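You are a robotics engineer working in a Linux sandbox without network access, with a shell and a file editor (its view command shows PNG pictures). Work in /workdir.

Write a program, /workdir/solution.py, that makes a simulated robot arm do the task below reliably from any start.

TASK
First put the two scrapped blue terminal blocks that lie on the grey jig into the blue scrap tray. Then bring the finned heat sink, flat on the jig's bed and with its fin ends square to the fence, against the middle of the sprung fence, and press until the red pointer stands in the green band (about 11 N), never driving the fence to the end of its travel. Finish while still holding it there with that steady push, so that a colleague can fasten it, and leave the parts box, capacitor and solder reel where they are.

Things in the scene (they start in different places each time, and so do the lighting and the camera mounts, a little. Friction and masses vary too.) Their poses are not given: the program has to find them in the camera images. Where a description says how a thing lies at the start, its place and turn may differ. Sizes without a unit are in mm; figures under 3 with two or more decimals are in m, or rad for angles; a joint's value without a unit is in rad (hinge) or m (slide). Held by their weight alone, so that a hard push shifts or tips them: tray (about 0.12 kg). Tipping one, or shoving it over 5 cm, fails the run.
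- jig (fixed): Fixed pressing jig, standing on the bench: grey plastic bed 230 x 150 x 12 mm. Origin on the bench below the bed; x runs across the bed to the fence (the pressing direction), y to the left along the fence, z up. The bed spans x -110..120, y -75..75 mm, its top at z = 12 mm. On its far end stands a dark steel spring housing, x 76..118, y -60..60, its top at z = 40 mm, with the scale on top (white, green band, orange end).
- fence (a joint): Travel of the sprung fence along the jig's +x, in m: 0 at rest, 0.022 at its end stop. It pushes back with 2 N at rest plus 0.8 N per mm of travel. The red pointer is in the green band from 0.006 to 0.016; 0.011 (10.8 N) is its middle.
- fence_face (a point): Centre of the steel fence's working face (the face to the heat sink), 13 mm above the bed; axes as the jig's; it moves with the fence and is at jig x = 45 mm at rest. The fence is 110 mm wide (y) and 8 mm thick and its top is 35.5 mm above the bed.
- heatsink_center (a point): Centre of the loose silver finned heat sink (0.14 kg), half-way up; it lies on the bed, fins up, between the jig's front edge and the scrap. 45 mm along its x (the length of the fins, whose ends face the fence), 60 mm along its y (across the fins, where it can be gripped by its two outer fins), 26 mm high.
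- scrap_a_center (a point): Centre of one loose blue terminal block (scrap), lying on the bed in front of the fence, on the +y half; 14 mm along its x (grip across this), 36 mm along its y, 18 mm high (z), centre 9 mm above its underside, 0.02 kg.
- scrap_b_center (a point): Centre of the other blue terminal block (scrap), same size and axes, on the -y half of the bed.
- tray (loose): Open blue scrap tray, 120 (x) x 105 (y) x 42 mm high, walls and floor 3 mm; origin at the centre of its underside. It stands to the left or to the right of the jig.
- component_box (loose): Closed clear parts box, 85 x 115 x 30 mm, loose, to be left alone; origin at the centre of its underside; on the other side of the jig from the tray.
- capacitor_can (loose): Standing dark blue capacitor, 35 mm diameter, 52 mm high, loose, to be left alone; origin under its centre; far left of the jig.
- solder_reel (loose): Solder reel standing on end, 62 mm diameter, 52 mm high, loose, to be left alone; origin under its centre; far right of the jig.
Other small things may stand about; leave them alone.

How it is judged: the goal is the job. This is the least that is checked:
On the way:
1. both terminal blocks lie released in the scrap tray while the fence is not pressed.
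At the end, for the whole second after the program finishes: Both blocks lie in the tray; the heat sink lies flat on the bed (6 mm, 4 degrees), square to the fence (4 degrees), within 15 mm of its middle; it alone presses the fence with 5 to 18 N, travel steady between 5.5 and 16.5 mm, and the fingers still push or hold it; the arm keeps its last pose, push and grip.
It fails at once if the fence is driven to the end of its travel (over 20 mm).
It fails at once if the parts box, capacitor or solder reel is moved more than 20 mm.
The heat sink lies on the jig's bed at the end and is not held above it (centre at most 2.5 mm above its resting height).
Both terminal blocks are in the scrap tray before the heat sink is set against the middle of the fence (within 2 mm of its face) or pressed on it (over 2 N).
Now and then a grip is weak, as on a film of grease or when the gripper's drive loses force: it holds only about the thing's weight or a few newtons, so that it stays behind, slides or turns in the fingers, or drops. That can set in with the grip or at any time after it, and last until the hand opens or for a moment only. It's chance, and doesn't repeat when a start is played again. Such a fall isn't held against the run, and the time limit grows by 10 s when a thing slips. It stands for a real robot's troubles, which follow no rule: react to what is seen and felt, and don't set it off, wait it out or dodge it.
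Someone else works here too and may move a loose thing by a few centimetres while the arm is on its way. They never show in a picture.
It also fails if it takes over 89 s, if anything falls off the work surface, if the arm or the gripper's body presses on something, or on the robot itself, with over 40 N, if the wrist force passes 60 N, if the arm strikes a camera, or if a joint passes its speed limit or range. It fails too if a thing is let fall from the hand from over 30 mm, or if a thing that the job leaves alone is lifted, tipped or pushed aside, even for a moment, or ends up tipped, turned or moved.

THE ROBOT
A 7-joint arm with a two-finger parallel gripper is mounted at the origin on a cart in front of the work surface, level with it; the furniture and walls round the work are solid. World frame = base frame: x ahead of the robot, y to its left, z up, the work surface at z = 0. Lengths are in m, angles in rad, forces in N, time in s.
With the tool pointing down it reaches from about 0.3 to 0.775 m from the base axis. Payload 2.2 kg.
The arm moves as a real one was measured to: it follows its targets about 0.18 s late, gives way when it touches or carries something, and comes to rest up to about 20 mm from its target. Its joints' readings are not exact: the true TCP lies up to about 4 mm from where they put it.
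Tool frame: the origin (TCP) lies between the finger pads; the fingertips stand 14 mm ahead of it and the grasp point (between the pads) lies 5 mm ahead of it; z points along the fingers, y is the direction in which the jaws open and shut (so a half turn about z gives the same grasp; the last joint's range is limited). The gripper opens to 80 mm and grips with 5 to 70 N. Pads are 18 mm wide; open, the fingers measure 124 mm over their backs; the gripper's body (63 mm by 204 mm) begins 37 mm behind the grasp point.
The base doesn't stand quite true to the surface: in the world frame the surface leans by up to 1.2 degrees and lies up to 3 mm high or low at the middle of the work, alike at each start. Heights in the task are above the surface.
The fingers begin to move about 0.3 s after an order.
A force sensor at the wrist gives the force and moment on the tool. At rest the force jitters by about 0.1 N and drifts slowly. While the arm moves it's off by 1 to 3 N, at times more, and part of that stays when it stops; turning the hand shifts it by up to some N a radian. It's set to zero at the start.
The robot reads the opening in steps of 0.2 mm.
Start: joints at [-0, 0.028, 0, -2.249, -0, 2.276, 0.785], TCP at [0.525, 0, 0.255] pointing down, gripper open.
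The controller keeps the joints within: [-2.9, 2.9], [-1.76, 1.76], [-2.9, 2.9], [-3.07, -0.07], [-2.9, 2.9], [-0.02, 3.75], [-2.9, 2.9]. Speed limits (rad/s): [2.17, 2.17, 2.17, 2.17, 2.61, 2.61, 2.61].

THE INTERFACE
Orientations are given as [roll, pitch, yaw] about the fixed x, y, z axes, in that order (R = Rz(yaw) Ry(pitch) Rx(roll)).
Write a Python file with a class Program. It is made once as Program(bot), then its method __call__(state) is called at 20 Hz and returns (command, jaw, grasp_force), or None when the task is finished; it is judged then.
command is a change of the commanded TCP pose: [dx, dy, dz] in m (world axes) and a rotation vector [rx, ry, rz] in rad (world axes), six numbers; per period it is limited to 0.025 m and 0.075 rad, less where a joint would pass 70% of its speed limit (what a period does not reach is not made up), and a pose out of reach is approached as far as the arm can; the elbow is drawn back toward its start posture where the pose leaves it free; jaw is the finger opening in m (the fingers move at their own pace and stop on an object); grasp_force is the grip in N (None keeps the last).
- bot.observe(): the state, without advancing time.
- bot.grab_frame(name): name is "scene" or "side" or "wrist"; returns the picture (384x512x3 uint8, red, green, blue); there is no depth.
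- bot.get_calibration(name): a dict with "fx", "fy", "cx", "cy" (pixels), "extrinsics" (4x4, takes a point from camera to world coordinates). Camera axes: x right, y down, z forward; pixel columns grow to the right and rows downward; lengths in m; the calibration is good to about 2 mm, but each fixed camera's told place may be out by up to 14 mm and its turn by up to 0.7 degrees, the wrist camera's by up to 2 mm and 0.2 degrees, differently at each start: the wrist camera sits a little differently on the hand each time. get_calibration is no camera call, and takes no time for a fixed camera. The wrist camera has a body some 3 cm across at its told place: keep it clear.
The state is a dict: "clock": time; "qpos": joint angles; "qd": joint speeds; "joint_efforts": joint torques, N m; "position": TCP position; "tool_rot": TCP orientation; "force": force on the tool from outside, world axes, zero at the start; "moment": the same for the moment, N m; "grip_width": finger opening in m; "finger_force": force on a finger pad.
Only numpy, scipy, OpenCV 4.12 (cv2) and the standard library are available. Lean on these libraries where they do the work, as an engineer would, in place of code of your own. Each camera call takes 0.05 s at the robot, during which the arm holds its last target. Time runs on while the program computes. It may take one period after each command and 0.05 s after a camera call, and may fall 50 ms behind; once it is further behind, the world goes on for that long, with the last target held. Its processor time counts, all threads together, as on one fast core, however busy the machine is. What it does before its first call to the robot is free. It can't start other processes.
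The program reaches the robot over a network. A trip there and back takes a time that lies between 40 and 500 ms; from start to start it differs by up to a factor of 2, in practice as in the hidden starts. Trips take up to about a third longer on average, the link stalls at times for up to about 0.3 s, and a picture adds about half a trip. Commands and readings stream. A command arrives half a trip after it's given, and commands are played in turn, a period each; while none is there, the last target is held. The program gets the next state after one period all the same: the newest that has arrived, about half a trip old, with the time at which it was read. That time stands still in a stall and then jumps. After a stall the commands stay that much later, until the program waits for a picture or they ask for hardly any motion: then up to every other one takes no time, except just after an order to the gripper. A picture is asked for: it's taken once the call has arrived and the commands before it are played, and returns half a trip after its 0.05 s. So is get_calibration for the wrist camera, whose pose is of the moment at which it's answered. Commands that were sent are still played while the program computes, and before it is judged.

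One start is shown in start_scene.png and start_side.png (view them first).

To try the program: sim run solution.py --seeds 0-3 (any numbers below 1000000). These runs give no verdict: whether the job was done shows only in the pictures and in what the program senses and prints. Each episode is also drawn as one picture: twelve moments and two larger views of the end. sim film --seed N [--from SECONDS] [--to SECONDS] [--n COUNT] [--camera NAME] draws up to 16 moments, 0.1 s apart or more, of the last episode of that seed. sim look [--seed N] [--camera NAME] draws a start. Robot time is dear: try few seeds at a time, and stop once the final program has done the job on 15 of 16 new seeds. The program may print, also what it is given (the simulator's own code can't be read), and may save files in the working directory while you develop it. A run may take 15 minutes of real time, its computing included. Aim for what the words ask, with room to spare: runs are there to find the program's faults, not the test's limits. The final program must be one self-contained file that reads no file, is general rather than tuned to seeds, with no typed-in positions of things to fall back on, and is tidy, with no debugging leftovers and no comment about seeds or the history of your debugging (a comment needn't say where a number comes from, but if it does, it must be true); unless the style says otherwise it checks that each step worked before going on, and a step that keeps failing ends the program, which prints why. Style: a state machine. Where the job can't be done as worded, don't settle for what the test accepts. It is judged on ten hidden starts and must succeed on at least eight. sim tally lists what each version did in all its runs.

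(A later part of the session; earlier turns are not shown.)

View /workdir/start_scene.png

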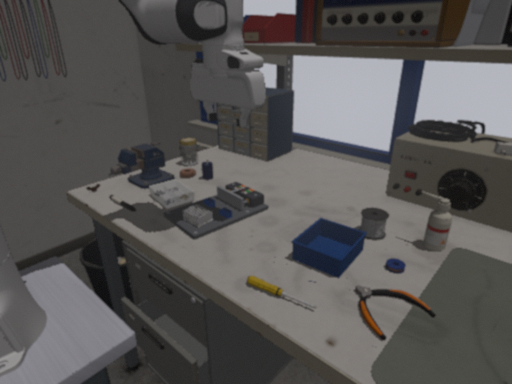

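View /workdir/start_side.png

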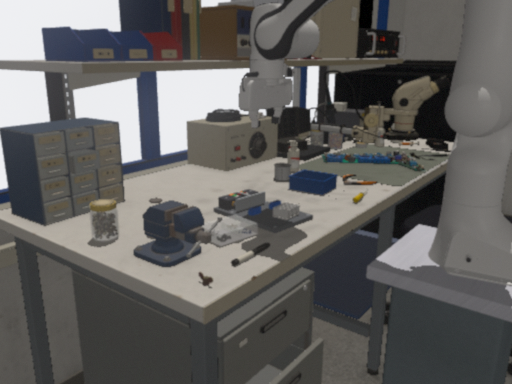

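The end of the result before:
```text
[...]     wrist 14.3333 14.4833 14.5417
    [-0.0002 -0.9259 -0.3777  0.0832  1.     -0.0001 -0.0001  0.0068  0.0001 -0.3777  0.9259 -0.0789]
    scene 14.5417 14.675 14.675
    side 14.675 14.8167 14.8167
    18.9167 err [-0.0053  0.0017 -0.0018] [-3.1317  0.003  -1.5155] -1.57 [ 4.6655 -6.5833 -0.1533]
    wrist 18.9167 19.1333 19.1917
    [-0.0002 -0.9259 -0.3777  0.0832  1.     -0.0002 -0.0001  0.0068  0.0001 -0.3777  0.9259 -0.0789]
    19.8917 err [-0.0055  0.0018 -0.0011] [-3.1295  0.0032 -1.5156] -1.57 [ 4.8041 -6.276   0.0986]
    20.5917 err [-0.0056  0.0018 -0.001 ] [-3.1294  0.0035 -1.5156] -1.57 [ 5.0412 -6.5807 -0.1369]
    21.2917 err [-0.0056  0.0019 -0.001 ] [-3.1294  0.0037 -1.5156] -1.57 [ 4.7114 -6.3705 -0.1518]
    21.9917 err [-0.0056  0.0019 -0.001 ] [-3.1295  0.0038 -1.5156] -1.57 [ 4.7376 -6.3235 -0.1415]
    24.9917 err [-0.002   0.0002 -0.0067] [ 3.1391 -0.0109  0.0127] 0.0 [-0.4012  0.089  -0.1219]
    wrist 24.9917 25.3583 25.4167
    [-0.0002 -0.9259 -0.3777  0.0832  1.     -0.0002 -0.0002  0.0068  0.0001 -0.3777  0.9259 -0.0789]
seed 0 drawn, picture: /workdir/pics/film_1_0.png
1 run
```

```bash
cd /workdir; python3 -c "
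import cv2,numpy as np,pickle
np.set_printoptions(precision=4,suppress=True,linewidth=150)
log,fr=pickle.load(open('data/probe.pkl','rb'))
I=[cv2.resize(f[1][...,::-1],None,fx=2,fy=2,interpolation=cv2.INTER_CUBIC) for f in fr if f[0]=='wrist']
cv2.imwrite('m.png',np.vstack([np.hstack(I[k:k+2]) for k in (1,3)]))
cv2.imwrite('m2.png',np.vstack([np.hstack(I[5:7]),np.hstack([I[7],I[0]])]))
for st,c,y,j in log[95:200:2]: print(round(st['clock'],3),c,(st['position']-c)*1000,st['tool_rot'],st['force'].round(1),round(st['grip_width'],4))
"
```

View /workdir/m.png

View /workdir/m2.png

```text
5.392 [ 0.53 -0.05  0.2 ] [-0.1396 -0.0008 -3.0716] [ 3.1326  0.0106 -0.2787] [ 1.2 -0.4 -0.2] 0.0799
5.483 [ 0.53 -0.05  0.2 ] [-0.1508 -0.1376 -3.0701] [ 3.1326  0.0106 -0.2789] [ 1.3 -0.5 -0.2] 0.0799
5.583 [ 0.53 -0.05  0.2 ] [-0.1626 -0.2673 -3.0698] [ 3.1326  0.0106 -0.2792] [ 1.2 -0.5 -0.2] 0.0799
5.892 [ 0.5314 -0.0506  0.1975] [-1.5764  0.1796 -0.5569] [ 3.1328  0.0107 -0.2794] [ 1.3 -0.5 -0.2] 0.0799
5.992 [ 0.5352 -0.0521  0.1906] [-5.3753  1.7077  6.2821] [ 3.1328  0.0107 -0.2794] [ 1.3 -0.4 -0.3] 0.0799
6.092 [ 0.5408 -0.0543  0.1806] [-10.8612   3.8898  16.4075] [ 3.133   0.0101 -0.2795] [ 1.3 -0.3 -0.3] 0.0799
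6.192 [ 0.5476 -0.057   0.1683] [-16.9982   6.1363  28.0057] [ 3.1335  0.0074 -0.2803] [ 1.3 -0.6  0.4] 0.0799
6.292 [ 0.555 -0.06   0.155] [-23.0414   7.9261  37.089 ] [ 3.1338  0.0037 -0.282 ] [ 1.  -0.7  0.9] 0.0799
6.383 [ 0.5624 -0.063   0.1417] [-28.6284   9.2319  42.2951] [ 3.1335  0.0011 -0.2844] [ 1.1 -0.6  0.5] 0.0799
6.483 [ 0.5692 -0.0657  0.1294] [-31.5448   9.5764  42.5224] [ 3.1322  0.0002 -0.2875] [ 0.5 -0.7  0.2] 0.0799
6.592 [ 0.5748 -0.0679  0.1194] [-30.5759   8.8007  37.7773] [ 3.1303  0.0005 -0.2909] [ 1.  -0.7 -0.5] 0.0799
6.683 [ 0.5786 -0.0694  0.1125] [-27.9033   7.6728  31.7372] [ 3.1285  0.0015 -0.2937] [ 2.5 -0.5  0.1] 0.0799
6.792 [ 0.58 -0.07  0.11] [-21.8048   5.312   19.9569] [ 3.1266  0.003  -0.2966] [ 1.4 -0.9 -0.6] 0.0799
6.883 [ 0.58 -0.07  0.11] [-16.3088   3.2581   9.7083] [ 3.1253  0.0045 -0.2985] [ 2.3 -0.4  0.3] 0.0799
6.992 [ 0.58 -0.07  0.11] [-11.5315   1.5862   1.1276] [ 3.1242  0.0064 -0.3   ] [ 1.8 -0.6 -0.7] 0.0799
7.092 [ 0.58 -0.07  0.11] [-8.9574  0.8982 -2.6375] [ 3.1238  0.0076 -0.3005] [ 1.4 -0.3 -0.5] 0.0799
7.192 [ 0.58 -0.07  0.11] [-7.5231  0.8043 -3.0204] [ 3.1242  0.0066 -0.3004] [ 1.6 -0.2 -0.2] 0.0799
7.292 [ 0.58 -0.07  0.11] [-6.5584  0.9273 -2.2964] [ 3.1248  0.0047 -0.3001] [ 1.6 -0.3 -0.5] 0.0799
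7.392 [ 0.58 -0.07  0.11] [-6.0743  1.0506 -1.9399] [ 3.1253  0.0038 -0.2999] [ 1.6 -0.5 -0.1] 0.0799
7.492 [ 0.58 -0.07  0.11] [-5.99    1.1076 -1.8846] [ 3.1256  0.0037 -0.2999] [ 1.7 -0.5 -0.4] 0.0799
7.592 [ 0.58 -0.07  0.11] [-5.9922  1.1096 -1.8902] [ 3.1259  0.0038 -0.3   ] [ 1.7 -0.5 -0.4] 0.0799
7.692 [ 0.58 -0.07  0.11] [-5.9949  1.1035 -1.8956] [ 3.1261  0.0039 -0.3001] [ 1.8 -0.4 -0.4] 0.0799
7.792 [ 0.58 -0.07  0.11] [-5.9953  1.1116 -1.8984] [ 3.1264  0.0039 -0.3002] [ 1.8 -0.4 -0.5] 0.0799
7.892 [ 0.58 -0.07  0.11] [-5.9947  1.1344 -1.9034] [ 3.1266  0.004  -0.3003] [ 1.8 -0.5 -0.4] 0.0799
7.992 [ 0.58 -0.07  0.11] [-5.9932  1.1632 -1.9088] [ 3.1268  0.004  -0.3003] [ 1.7 -0.6 -0.4] 0.0799
8.083 [ 0.58 -0.07  0.11] [-5.9934  1.1929 -1.9168] [ 3.127   0.0041 -0.3004] [ 1.9 -0.4 -0.4] 0.0799
8.192 [ 0.58 -0.07  0.11] [-5.9927  1.216  -1.9223] [ 3.1273  0.0041 -0.3004] [ 1.9 -0.4 -0.3] 0.0799
8.283 [ 0.58 -0.07  0.11] [-5.9891  1.2362 -1.9227] [ 3.1275  0.0041 -0.3004] [ 1.8 -0.5 -0.4] 0.0799
8.658 [ 0.5778 -0.0694  0.11  ] [-3.7484  0.72   -1.9343] [ 3.128   0.0043 -0.3006] [ 1.7 -0.5 -0.4] 0.0799
8.758 [ 0.5717 -0.0679  0.11  ] [ 2.3313 -0.7966 -1.935 ] [ 3.128   0.0043 -0.3006] [ 1.8 -0.4 -0.3] 0.0799
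8.85 [ 0.5627 -0.0657  0.11  ] [11.2991 -2.976  -1.9337] [ 3.1281  0.0043 -0.3005] [ 1.8 -0.5 -0.4] 0.0799
8.958 [ 0.5518 -0.063   0.11  ] [22.1488 -5.3924 -1.9883] [ 3.1283  0.0045 -0.3001] [ 1.8 -0.8 -0. ] 0.0799
9.058 [ 0.54 -0.06  0.11] [32.2989 -7.5521 -3.4226] [ 3.1283  0.0068 -0.2992] [ 1.6 -1.   0.1] 0.0738
9.158 [ 0.5282 -0.057   0.11  ] [38.9165 -9.0027 -6.4305] [ 3.1286  0.0089 -0.2979] [ 2.5 -0.4 -0.2] 0.0642
9.258 [ 0.5173 -0.0543  0.11  ] [41.0756 -9.5498 -9.0223] [ 3.1295  0.0107 -0.2962] [ 2.1 -0.6 -0.1] 0.0543
9.342 [ 0.5083 -0.0521  0.11  ] [ 41.0981  -9.6526 -10.0675] [ 3.1304  0.0119 -0.2946] [ 2.4 -0.2 -0.5] 0.0461
9.45 [ 0.5022 -0.0506  0.11  ] [34.7138 -8.2799 -9.9916] [ 3.1317  0.0129 -0.2924] [ 1.6 -0.4  0.1] 0.0368
9.558 [ 0.5  -0.05  0.11] [24.9116 -6.1522 -9.0581] [ 3.133   0.0134 -0.2903] [ 1.5 -0.5 -0.4] 0.0352
9.658 [ 0.5  -0.05  0.11] [15.6941 -4.1933 -7.9739] [ 3.1339  0.0135 -0.2888] [ 1.6 -1.1  0.1] 0.035
9.758 [ 0.5  -0.05  0.11] [ 9.1495 -2.9115 -7.0153] [ 3.1345  0.0134 -0.2879] [ 1.5 -0.6 -0.1] 0.035
9.858 [ 0.5  -0.05  0.11] [ 5.252  -2.2249 -6.3464] [ 3.1348  0.0132 -0.2874] [ 1.2 -0.5 -0. ] 0.035
9.95 [ 0.5  -0.05  0.11] [ 3.7511 -2.026  -5.989 ] [ 3.1349  0.013  -0.2874] [ 1.4 -0.5  0.2] 0.035
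10.058 [ 0.5  -0.05  0.11] [ 3.3587 -1.9841 -5.924 ] [ 3.135   0.0129 -0.2874] [ 1.6 -0.5  0.1] 0.035
10.158 [ 0.5  -0.05  0.11] [ 3.3364 -1.9837 -5.9411] [ 3.135   0.0129 -0.2874] [ 1.6 -0.6  0.1] 0.035
10.258 [ 0.5  -0.05  0.11] [ 3.3392 -1.9852 -5.9401] [ 3.135   0.0129 -0.2874] [ 1.5 -0.6  0.1] 0.035
10.358 [ 0.5  -0.05  0.11] [ 3.3404 -1.9821 -5.9398] [ 3.135   0.0129 -0.2874] [ 1.6 -0.7  0.1] 0.035
10.458 [ 0.5  -0.05  0.11] [ 3.3417 -1.9841 -5.9392] [ 3.135   0.0129 -0.2874] [ 1.6 -0.7  0.1] 0.035
10.558 [ 0.5  -0.05  0.11] [ 3.3416 -1.9822 -5.9395] [ 3.135   0.0129 -0.2874] [ 1.5 -0.6  0.1] 0.035
10.65 [ 0.5  -0.05  0.11] [ 3.3407 -1.9843 -5.9411] [ 3.135   0.0129 -0.2874] [ 1.6 -0.6  0.1] 0.035
10.758 [ 0.5  -0.05  0.11] [ 3.3456 -1.9725 -5.9364] [ 3.135   0.0129 -0.2873] [ 1.5 -0.8  0.1] 0.035
10.858 [ 0.5  -0.05  0.11] [ 3.3433 -1.9579 -5.94  ] [ 3.135   0.0129 -0.2873] [ 1.6 -0.7  0.1] 0.035
10.958 [ 0.5  -0.05  0.11] [ 3.3472 -1.9399 -5.9384] [ 3.135   0.0129 -0.2873] [ 1.6 -0.7  0. ] 0.035
11.058 [ 0.5  -0.05  0.11] [ 3.348  -1.9233 -5.9402] [ 3.135   0.0129 -0.2873] [ 1.6 -0.8  0.1] 0.035
```

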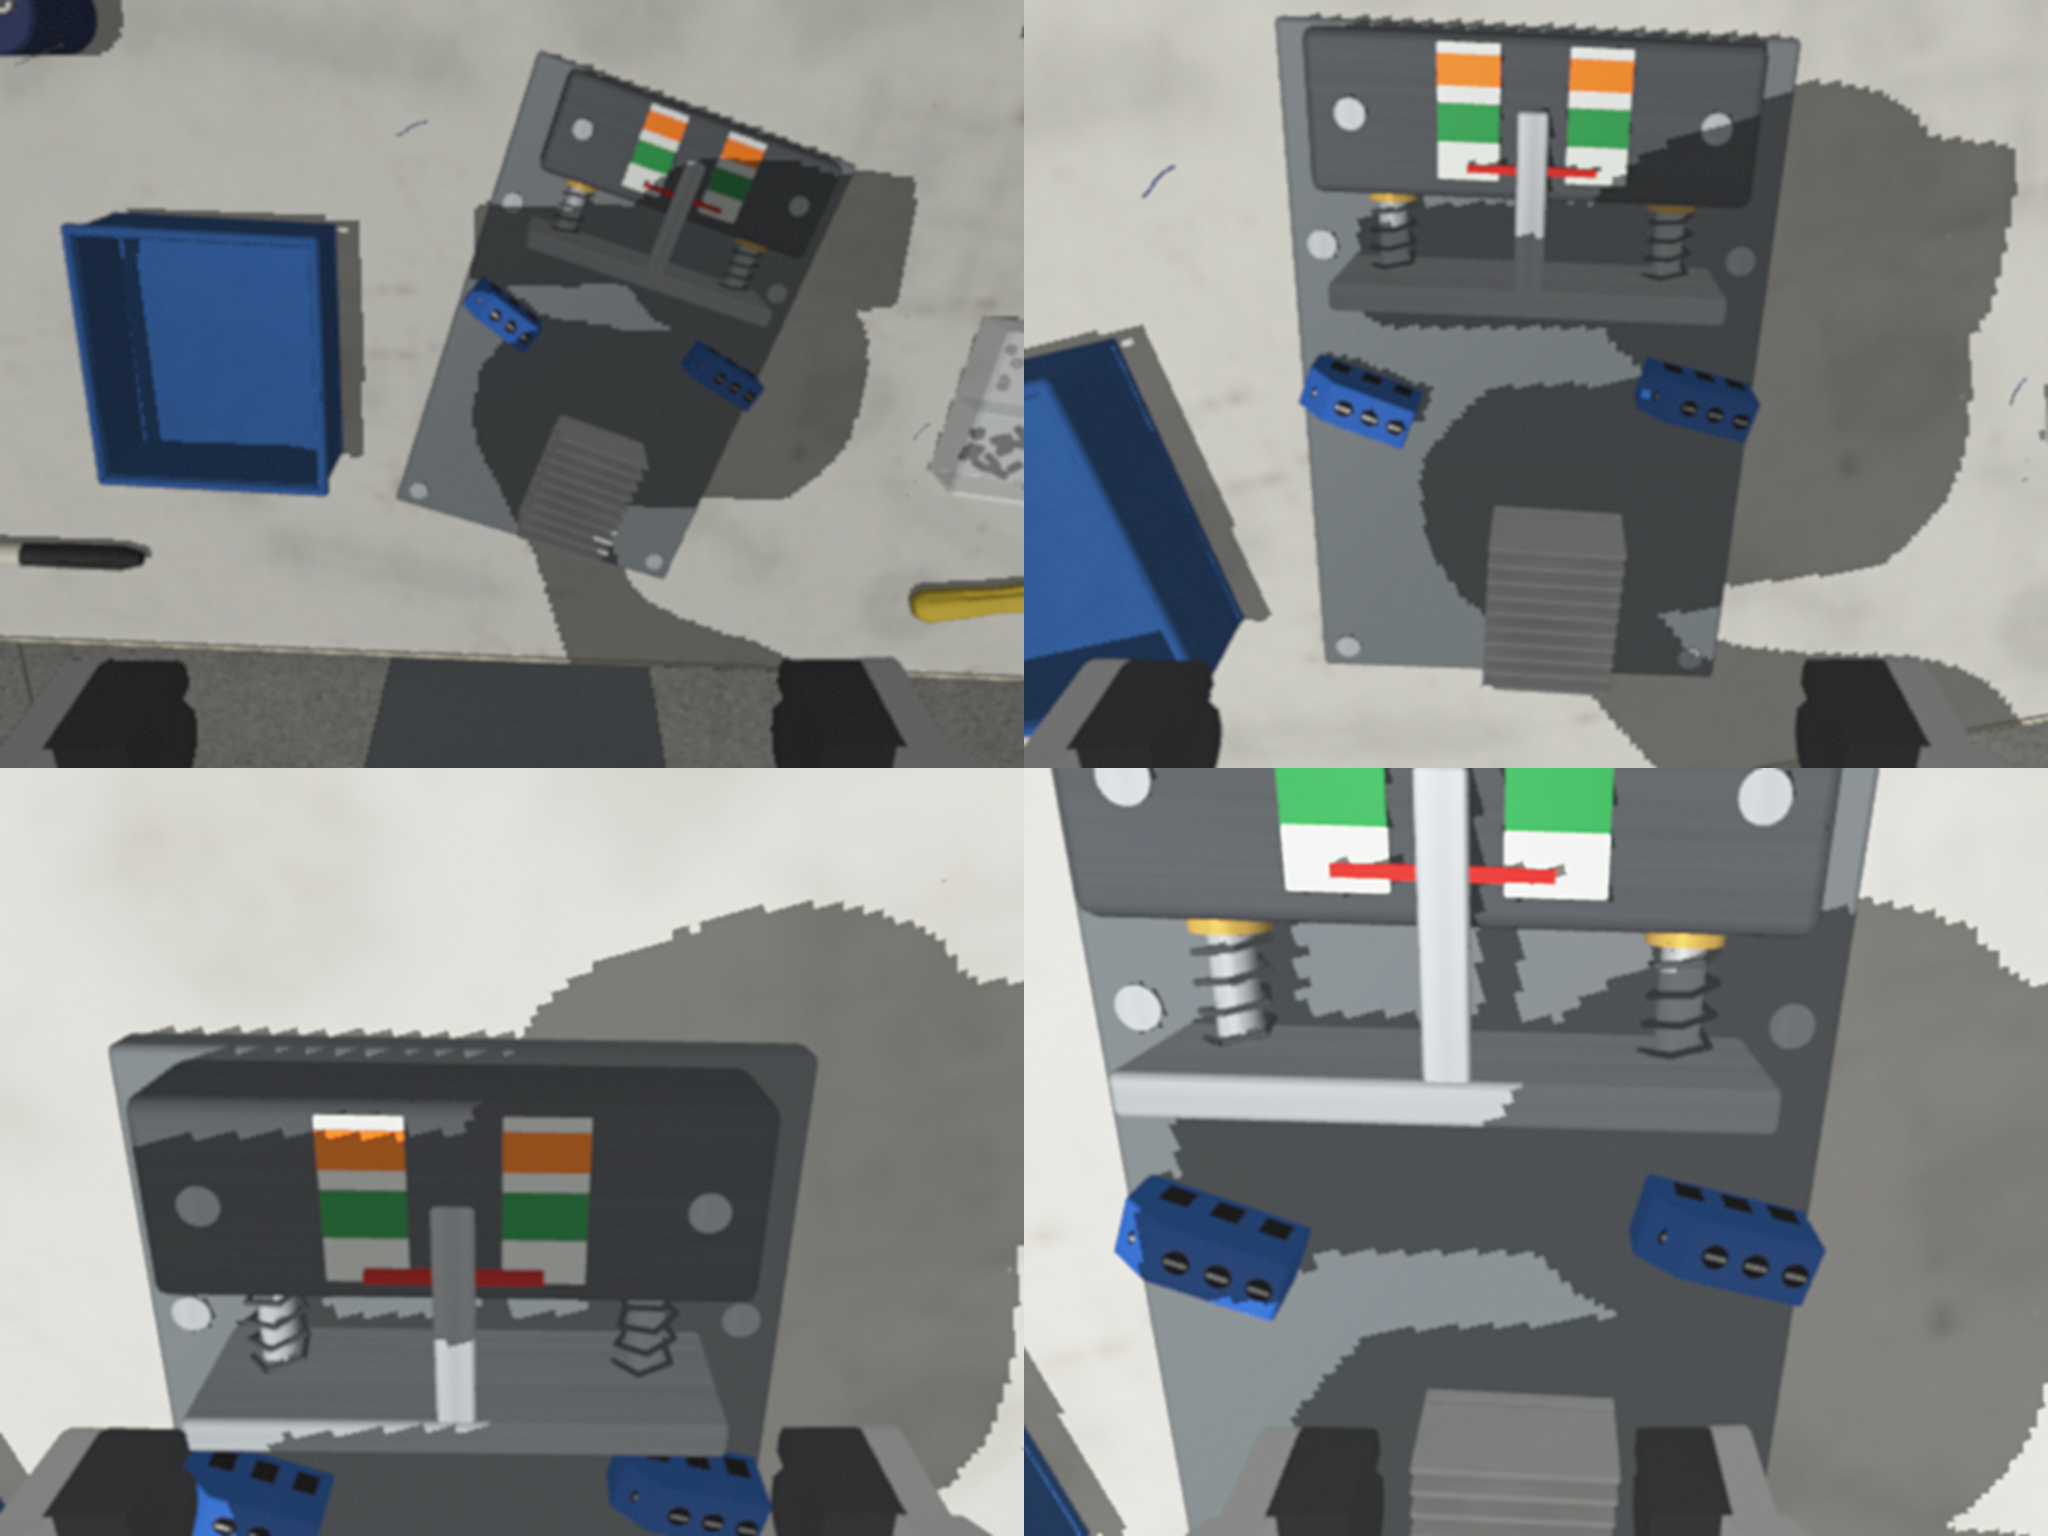

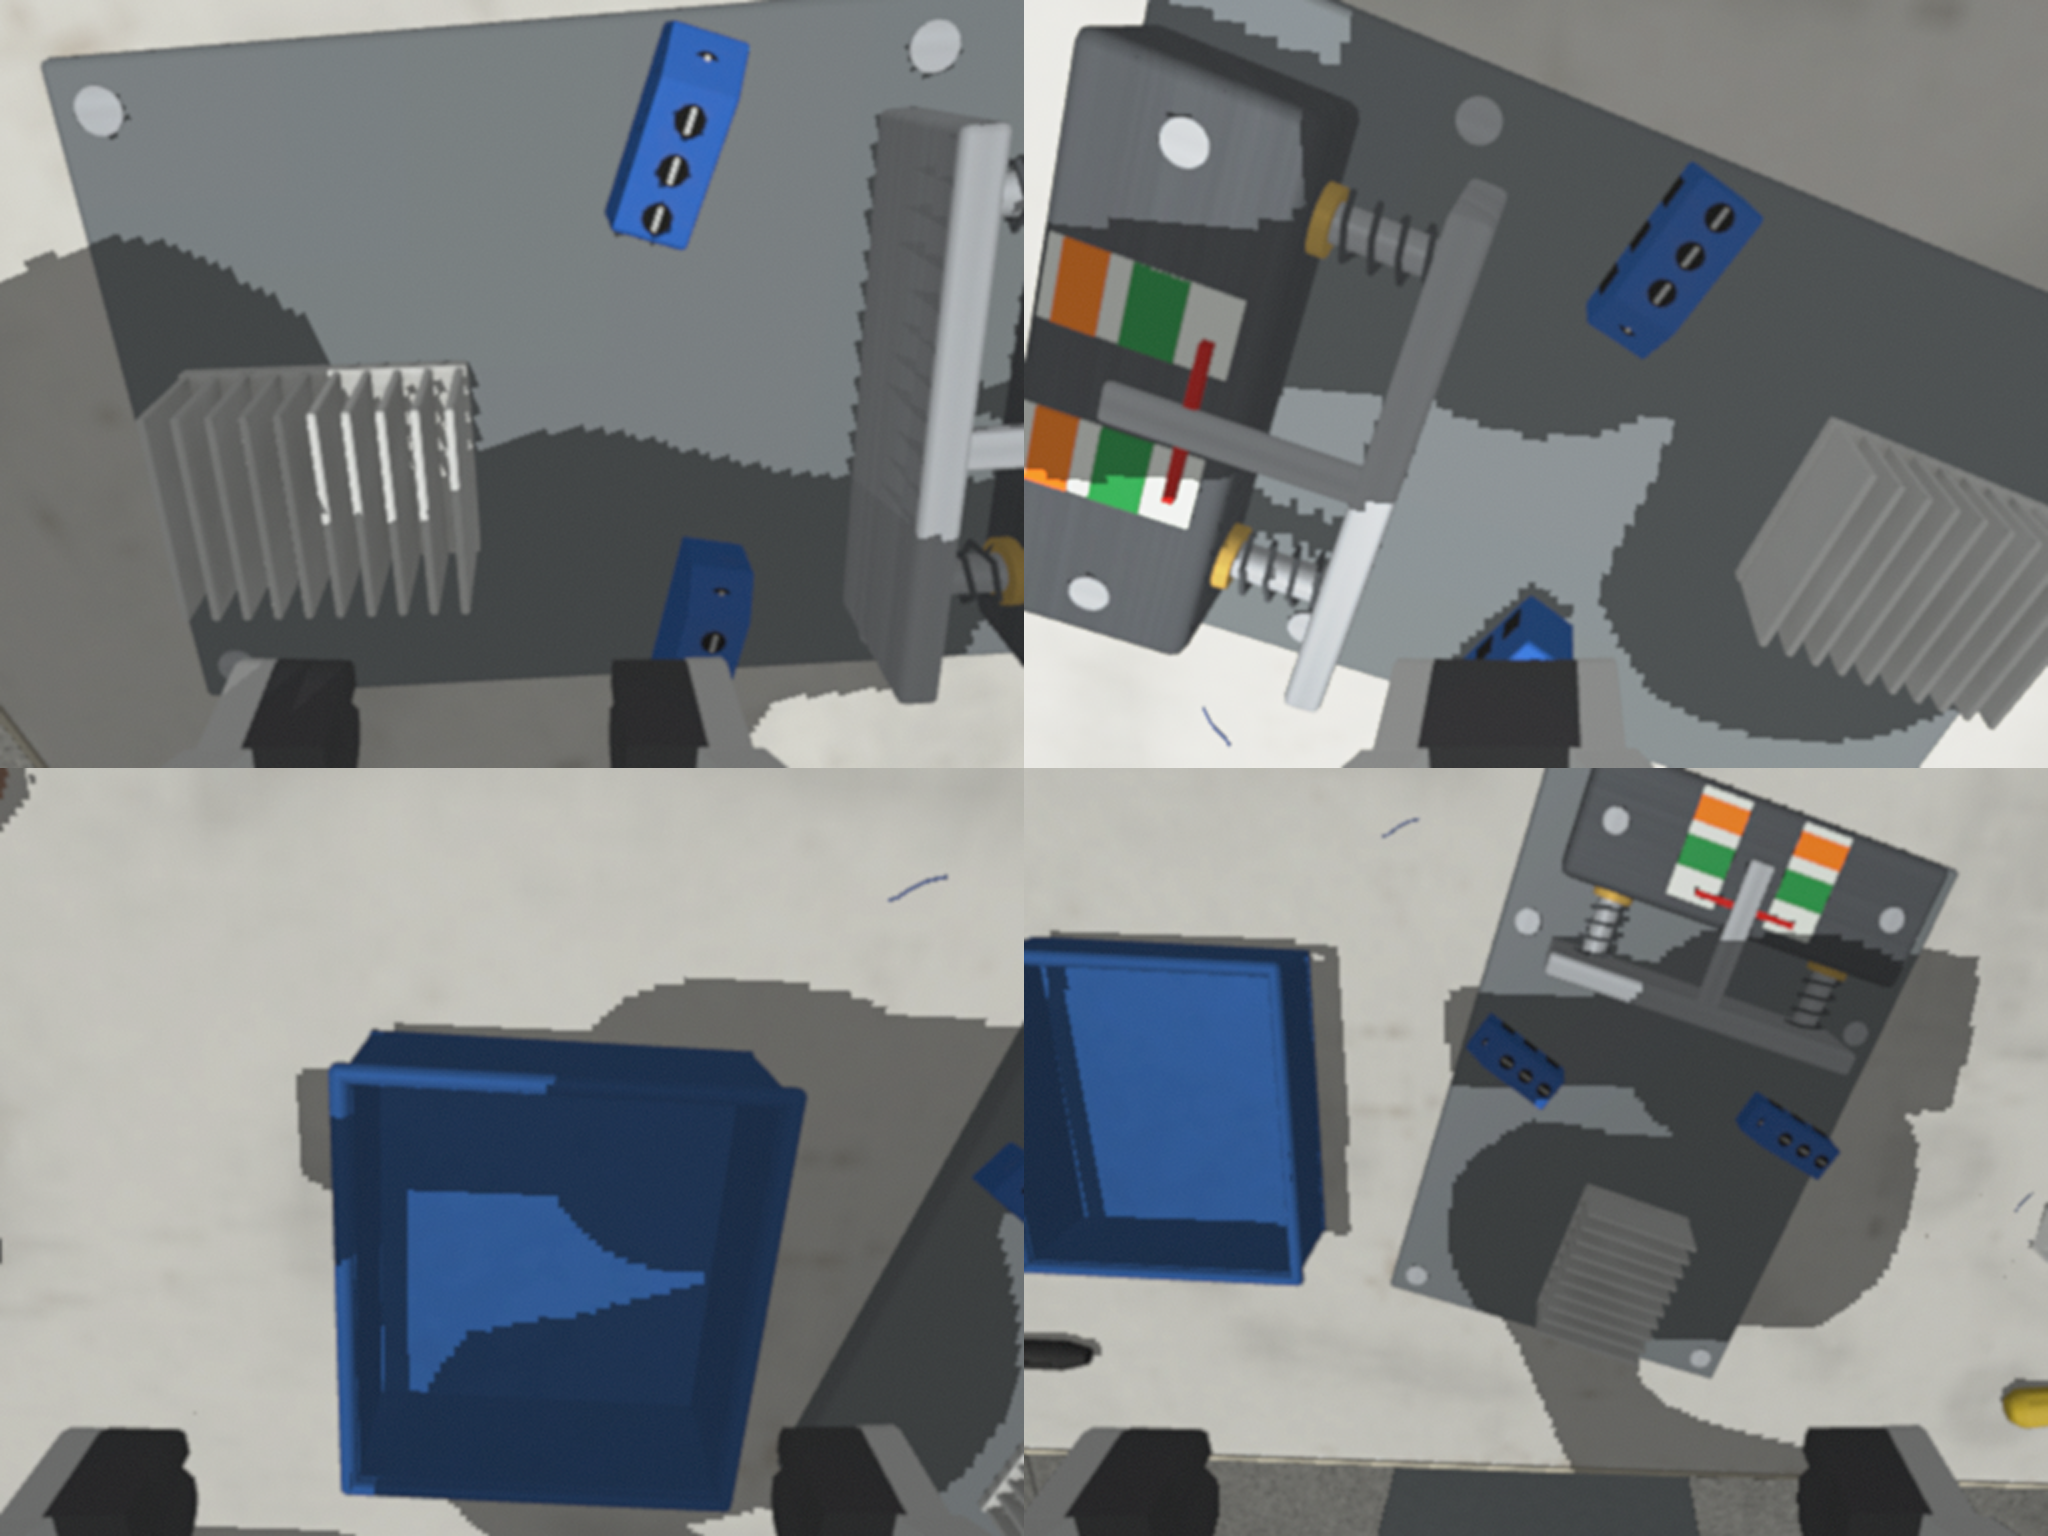

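```bash
cd /workdir; cat > ident.py <<'E'
import numpy as np,pickle,cv2
from scipy.spatial.transform import Rotation as R
np.set_printoptions(precision=4,suppress=True,linewidth=150)
log,fr=pickle.load(open('data/probe.pkl','rb'))
DH=[(0,.333,0),(0,0,-1),(0,.316,1),(.0825,0,1),(-.0825,.384,-1),(0,0,1),(.088,0,1)]
def fk(q,p):
    T=np.eye(4);J=[]
    for (a,d,al),t in zip(DH,q):
        A=np.eye(4);A[:3,:3]=R.from_euler('XZ',[al*np.pi/2,t]).as_matrix();A[:3,3]=[a,0,0]+A[:3,2]*d
        T=T@A;J.append(np.r_[np.cross(T[:3,2],p-T[:3,3]),T[:3,2]])
    return T,np.array(J).T
for i in (0,200,350):
    s=log[i][0];T,J=fk(s['qpos'],s['position']);print(np.linalg.inv(T)@np.r_[s['position'],1],s['qpos'])
R0=R.from_euler('xyz',[np.pi,0,0])
t=np.array([l[0]['clock'] for l in log]);QD=np.array([l[0]['qd'] for l in log]);QDD=np.gradient(QD,axis=0)*20
for d in (1,2,3,4):
  A=[];B=[]
  for i in range(5,len(log)):
    s=log[i][0];c,y=log[i-d][1:3]
    if np.abs(s['qd'][[1,3]]).min()<.01: continue
    e=np.r_[c-s['position'],(R.from_euler('z',y)*R0*R.from_euler('xyz',s['tool_rot']).inv()).as_rotvec()]
    T,J=fk(s['qpos'],s['position']);W=np.array([1,1,1,.3,.3,.3])
    A.append(W[:,None]*np.hstack([J*s['qd'],J*np.tanh(s['qd']/.01),J,J*QDD[i]]));B.append(W*e)
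  A=np.vstack(A);B=np.hstack(B);x=np.linalg.solve(A.T@A+1e-4*np.eye(28),A.T@B);print(d,(A@x-B).reshape(-1,6).std(0)*1000,len(B)/6);print(x.reshape(4,7))
def ortho(f,c,yaw,z,size,res):
    cal=f[2];K=np.array([[cal['fx'],0,cal['cx']],[0,cal['fy'],cal['cy']],[0,0,1]]);P=K@np.linalg.inv(cal['extrinsics'])[:3]
    ex=np.array([np.cos(yaw),np.sin(yaw),0,0])*res;ey=np.array([np.sin(yaw),-np.cos(yaw),0,0])*res
    H=P@np.array([ex,ey,np.r_[c,z,1]-(ex+ey)*size/2]).T
    return cv2.warpPerspective(f[1],H,(size,size),flags=cv2.INTER_CUBIC|cv2.WARP_INVERSE_MAP)
W=[f for f in fr if f[0]=='wrist']
# triangulate patches
def ray(f,uv):
    c=f[2];E=c['extrinsics'];d=E[:3,:3]@[(uv[0]-c['cx'])/c['fx'],(uv[1]-c['cy'])/c['fy'],1];return E[:3,3],d/np.linalg.norm(d)
P={}
for nm,lo,hi in(('g',55,80),('o',8,18)):
  rs=[[],[]]
  for f in W[:4]:
    m=cv2.inRange(cv2.cvtColor(f[1],cv2.COLOR_RGB2HSV),(lo,100,30),(hi,255,255));n,l,st,ce=cv2.connectedComponentsWithStats(m)
    k=np.argsort(-st[1:,4])[:2]+1;k=sorted(k,key=lambda i:ce[i][0])
    for j in (0,1): rs[j].append(ray(f,ce[k[j]]))
  for j in (0,1):
    M=[np.eye(3)-np.outer(d,d) for o,d in rs[j]];p=np.linalg.solve(sum(M),sum(m@o for m,(o,d) in zip(M,rs[j])));P[nm,j]=p
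    print(nm,p,[ (o+d*(.0405-o[2])/d[2])[:2] for o,d in rs[j]])
v=P['g',0]-P['g',1]+P['o',0]-P['o',1];yaw=np.arctan2(-v[0],v[1]);c=(P['g',0]+P['g',1])[:2]/2;print(yaw,np.linalg.norm(v)/2)
ex=np.array([np.cos(yaw),np.sin(yaw)])
def grid(im):
    im=im.copy()
    for k in range(0,800,50): im[k,::4]=(255,255,0);im[::4,k]=(255,255,0)
    return im[...,::-1]
cv2.imwrite('m.png',np.vstack([np.hstack([grid(ortho(W[3],c,yaw,.0405,800,.0001)),grid(ortho(W[2],c-ex*.04,yaw,.0475,800,.0002))]),np.hstack([grid(ortho(W[5],c-ex*.165,yaw,.038,800,.0001)),grid(ortho(W[2],c-ex*.093,yaw,.012,800,.0004))])]))
E
python3 ident.py; (for s in $(seq 24 79); do p=$(sim look --seed $s --camera wrist | awk '{print $2}'); mv $p looks/wrist_$s.png; done)
```

View /workdir/m.png

```text
[-0.     -0.      0.2056  1.    ] [-0.0001  0.0304  0.0001 -2.2504  0.      2.2766  0.7854]
[-0.     -0.      0.2056  1.    ] [-0.0872  0.2891 -0.0143 -2.3685 -0.      2.6437  0.9716]
[-0.      0.      0.2056  1.    ] [ 0.0498  0.3009 -0.1349 -2.3427  0.0949  2.6508  2.1386]
1 [4.1143 4.3486 3.8283 4.8754 2.9371 7.6371] 145.0
[[ 0.5026  0.246   0.4759  0.2534  1.6058  0.3098  0.2412]
 [-0.0136  0.0087 -0.0115  0.0085 -0.0531  0.0059  0.0361]
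 [ 0.0063 -0.0091 -0.008   0.0019  0.0079 -0.0137 -0.0058]
 [ 0.0475  0.0293  0.0499  0.0266  0.01    0.0259  0.0148]]
2 [3.8535 4.2985 3.5852 4.7598 2.7642 7.5773] 145.0
[[ 0.4846  0.2132  0.4443  0.2205  1.5071  0.2746  0.1922]
 [-0.0149  0.0084 -0.0119  0.008  -0.0483  0.006   0.0384]
 [ 0.0044 -0.0089 -0.0063  0.0028  0.0077 -0.0144 -0.0066]
 [ 0.0361  0.0218  0.0353  0.0188 -0.0272  0.0186  0.0078]]
3 [3.6591 4.2987 3.4565 4.6742 2.629  7.7569] 145.0
[[ 0.46    0.1754  0.4085  0.1821  1.4177  0.2347  0.1419]
 [-0.0161  0.0082 -0.0123  0.0078 -0.0448  0.0062  0.0405]
 [ 0.0024 -0.0087 -0.0047  0.0036  0.0075 -0.015  -0.0073]
 [ 0.0256  0.0148  0.0227  0.0117 -0.0562  0.0118  0.0016]]
4 [3.5234 4.3141 3.409  4.5962 2.5263 8.0428] 145.0
[[ 0.4292  0.1335  0.3689  0.139   1.3347  0.1904  0.0907]
 [-0.0171  0.0081 -0.0126  0.0077 -0.0422  0.0064  0.0421]
 [ 0.0005 -0.0085 -0.003   0.0042  0.0072 -0.0155 -0.0078]
 [ 0.0164  0.0089  0.0121  0.0057 -0.078   0.0059 -0.0034]]
g [ 0.592  -0.0543  0.0517] [array([ 0.5899, -0.0561]), array([ 0.5894, -0.058 ]), array([ 0.5909, -0.053 ]), array([ 0.5903, -0.0486])]
g [ 0.5814 -0.0855  0.0512] [array([ 0.5789, -0.089 ]), array([ 0.5783, -0.0907]), array([ 0.58  , -0.0856]), array([ 0.5793, -0.0815])]
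o [ 0.604  -0.0582  0.0526] [array([ 0.6023, -0.0604]), array([ 0.6019, -0.062 ]), array([ 0.6034, -0.0571]), array([ 0.6029, -0.0528])]
o [ 0.5935 -0.0893  0.0521] [array([ 0.5913, -0.0932]), array([ 0.5908, -0.0947]), array([ 0.5926, -0.0898]), array([ 0.592 , -0.0856])]
-0.3268863332787544 0.03288361112606879
```

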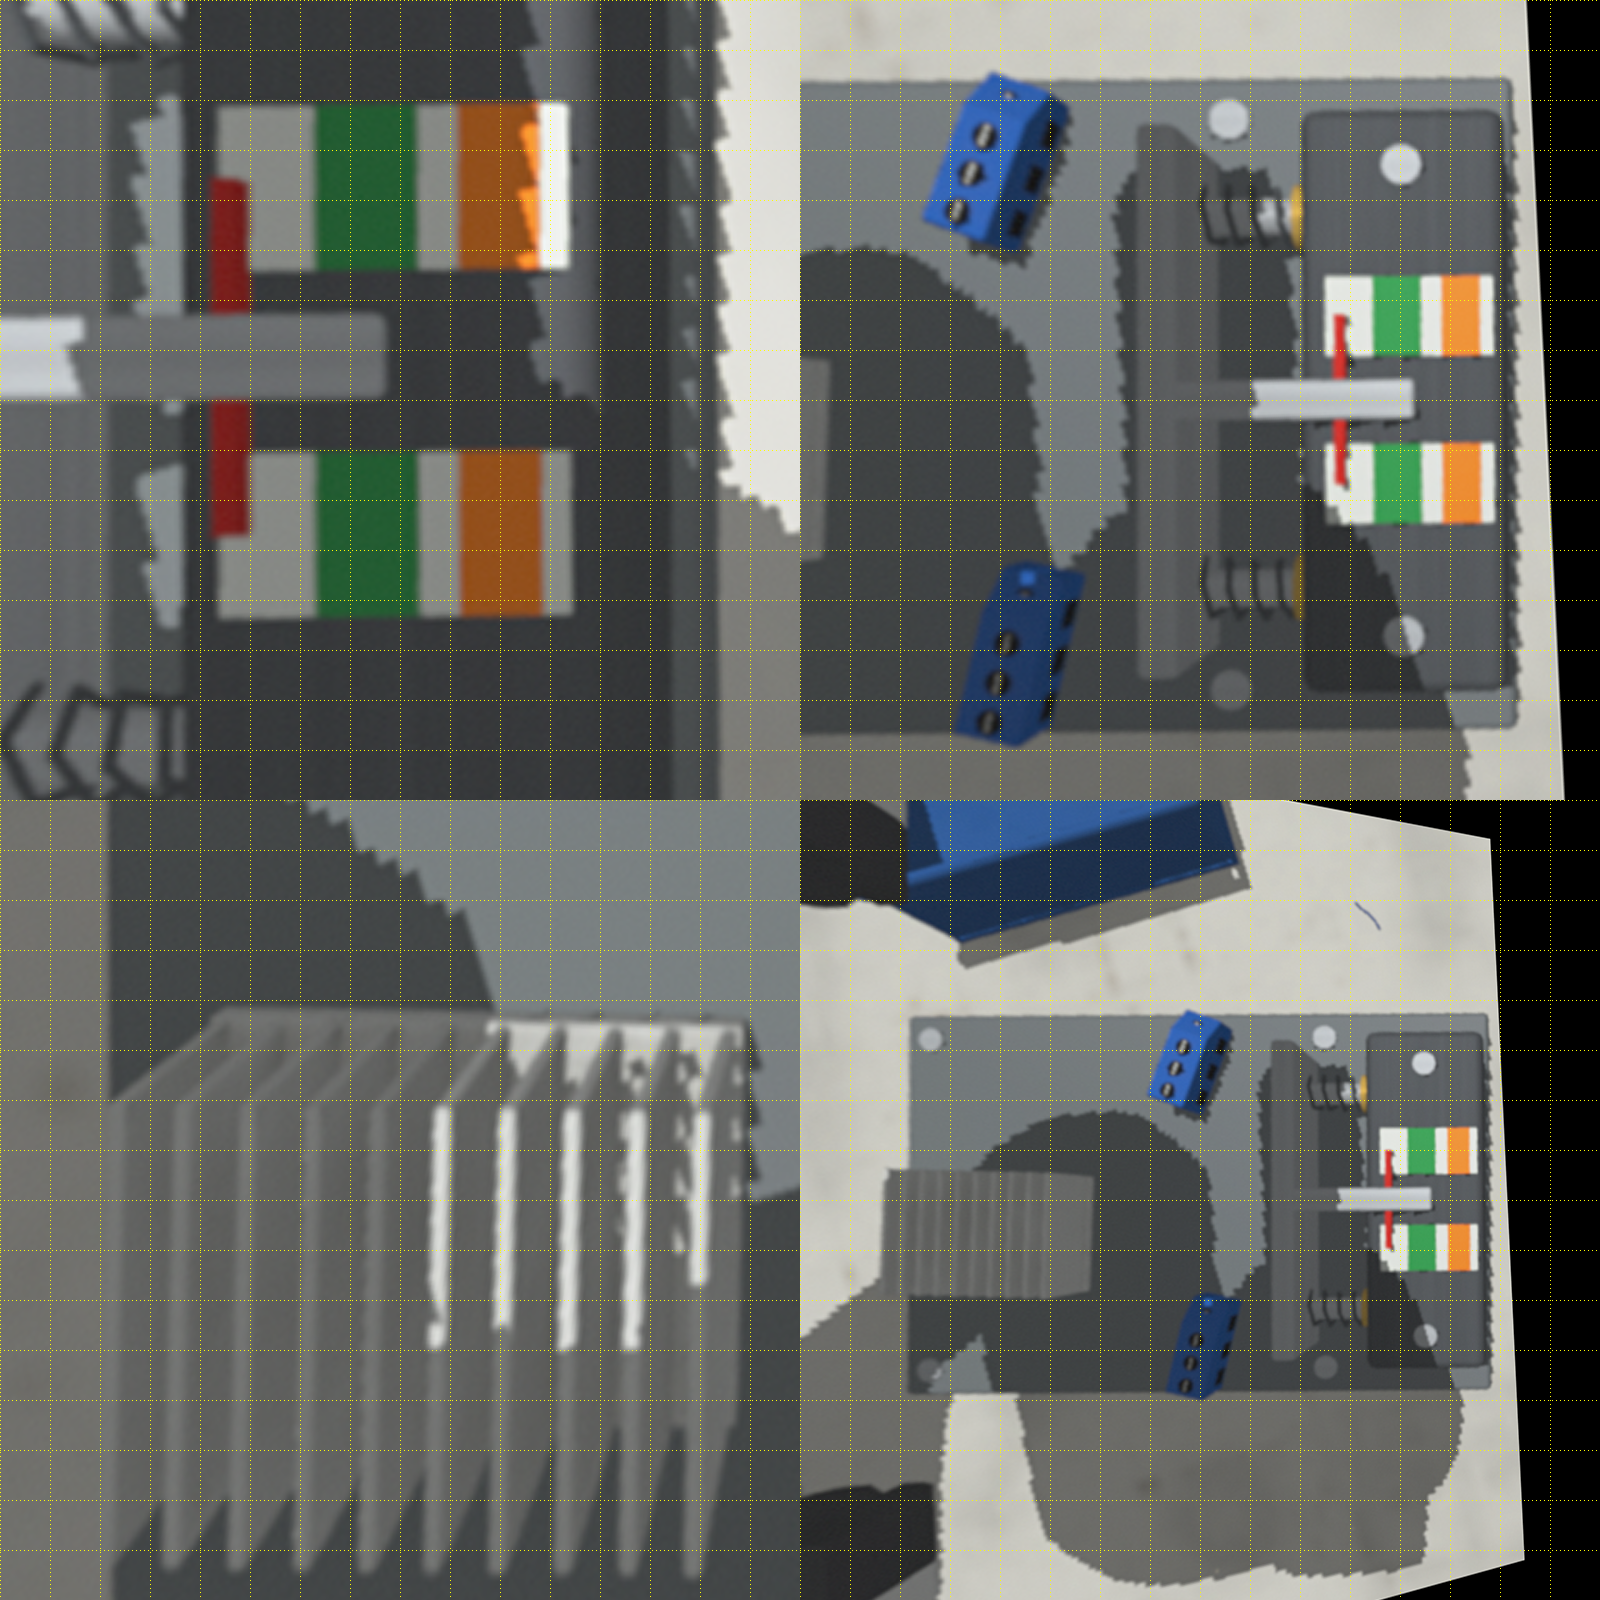

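```bash
cd /workdir; cat > ba.py <<'E'
import numpy as np,pickle,cv2
from scipy.spatial.transform import Rotation as R
from scipy.optimize import least_squares
np.set_printoptions(precision=4,suppress=True,linewidth=150)
log,fr=pickle.load(open('data/probe.pkl','rb'))
W=[f for f in fr if f[0]=='wrist']
# 0 fl 1 fr 2 ml 3 mr 4 hl 5 hr
obs={0:{0:(1416-1024,1276-768),1:(1701-1024,1358-768),2:(1527-1024,921-768),3:(1855-1024,1033-768),4:(1616-1024,820-768),5:(1892-1024,919-768)},
1:{0:(418,491),1:(654,562),2:(512,202),3:(777,293),4:(582,129),5:(799,206)},
2:{0:(1348-1024,647),1:(1690-1024,658),2:(1322-1024,244),3:(1740-1024,261),4:(1349-1024,113),5:(1717-1024,129)},
3:{2:(191,1313-768),3:(741,1320-768),4:(198,1206-768),5:(710,1213-768)},
4:{2:(1138-1024,1008-768),3:(1792-1024,1026-768),5:(1765-1024,797-768)},
5:{0:(99,111),2:(935,46),1:(235,665)},
6:{3:(1479-1024,120),5:(1184-1024,142),4:(1089-1024,593)}}
obs={k:{i:np.array(v)/2-.25 for i,v in o.items()} for k,o in obs.items()}
for k in range(4):
  for b,lo,hi in((6,55,80),(8,8,18)):
    m=cv2.inRange(cv2.cvtColor(W[k][1],cv2.COLOR_RGB2HSV),(lo,100,30),(hi,255,255));n,l,st,ce=cv2.connectedComponentsWithStats(m)
    kk=sorted(np.argsort(-st[1:,4])[:2]+1,key=lambda i:ce[i][0])
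    for j in (0,1): obs[k][b+j]=ce[kk[j]]
Tj=np.eye(4);Tj[:3,:3]=R.from_euler('z',-.327).as_matrix();Tj[:3,3]=np.array([.5855,-.0693,0])-Tj[:3,0]*.095
def pts(m): return np.array([[x,s*y,z] for x,y,z in((m[0],.066,.0125),(m[1],.066,.0125),(m[2],m[3],.0405),(.095,m[4],.0405),(m[5],m[4],.0405)) for s in(1,-1)])
def Tm(v): T=np.eye(4);T[:3,:3]=R.from_rotvec(v[3:]).as_matrix();T[:3,3]=v[:3];return T
def res(x,dist):
    P=pts(x[:6]);r=[]
    for k,o in obs.items():
        c=W[k][2];v=x[8+6*k:14+6*k];S=np.eye(4);S[:3,3]=W[k][3]['position']
        T=np.linalg.inv(S@Tm(v)@np.linalg.inv(S)@c['extrinsics'])@Tj
        for i,uv in o.items():
            p=T[:3,:3]@P[i]+T[:3,3];p=p[:2]/p[2];p=p*(1+dist*x[6]*(p@p))*(1+dist*x[7]);r+=list(p*c['fx']+[c['cx'],c['cy']]-uv)
        r+=list(v*[10,10,10,3,3,3])
    return np.array(r)
for dist in(0,1):
    s=least_squares(res,np.r_[-.101,.056,.097,.048,.017,.108,0,0,np.zeros(42)],args=(dist,));print(s.fun.std(),s.x[:8]);print(np.c_[s.x[8:].reshape(-1,6)*[1e3,1e3,1e3,57.3,57.3,57.3],[W[k][3]['qpos'] for k in obs]].round(2))
E
python3 ba.py; ls looks | wc -l
```

```text
0.07644513502434981 [-0.1036  0.0536  0.0961  0.0489  0.0173  0.1082 -0.3579  0.494 ]
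[[-0.62  2.59  0.33  0.32 -0.6  -0.33 -0.    0.03  0.   -2.25 -0.    2.28  0.79]
 [-0.9   1.73  1.25  0.68 -0.55 -0.07 -0.    0.01  0.   -2.08  0.    2.1   0.79]
 [-1.41 -1.05  0.3   0.53 -0.61 -0.44 -0.05  0.15 -0.05 -2.26  0.    2.4   0.97]
 [-0.01 -4.74 -0.48  0.61 -0.37 -0.59 -0.09  0.43 -0.03 -2.11  0.    2.54  0.97]
 [-0.61 -2.12 -1.09  0.29 -0.54 -0.68 -0.09  0.29 -0.01 -2.37 -0.    2.64  0.97]
 [ 0.51 -0.52 -2.4   1.47  0.67 -0.81 -0.2   0.21  0.11 -2.51 -0.05  2.7  -0.44]
 [-2.   -4.84 -1.79  0.89 -0.5  -0.52  0.06  0.3  -0.15 -2.35  0.1   2.65  2.13]]
0.07420292161338184 [-0.1031  0.0539  0.0961  0.0488  0.0173  0.1082 -0.001  -0.014 ]
[[-2.79  2.65 -4.1   0.28 -0.79 -0.34 -0.    0.03  0.   -2.25 -0.    2.28  0.79]
 [-3.69  1.94 -4.19  0.63 -0.74 -0.07 -0.    0.01  0.   -2.08  0.    2.1   0.79]
 [-3.21 -0.44 -3.31  0.44 -0.84 -0.44 -0.05  0.15 -0.05 -2.26  0.    2.4   0.97]
 [-1.38 -4.25 -2.93  0.46 -0.76 -0.58 -0.09  0.43 -0.03 -2.11  0.    2.54  0.97]
 [-1.44 -1.9  -3.46  0.26 -0.68 -0.68 -0.09  0.29 -0.01 -2.37 -0.    2.64  0.97]
 [ 1.03 -1.92 -5.1   1.76  0.89 -0.8  -0.2   0.21  0.11 -2.51 -0.05  2.7  -0.44]
 [-1.82 -4.06 -4.26  0.92 -0.47 -0.37  0.06  0.3  -0.15 -2.35  0.1   2.65  2.13]]
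104
```

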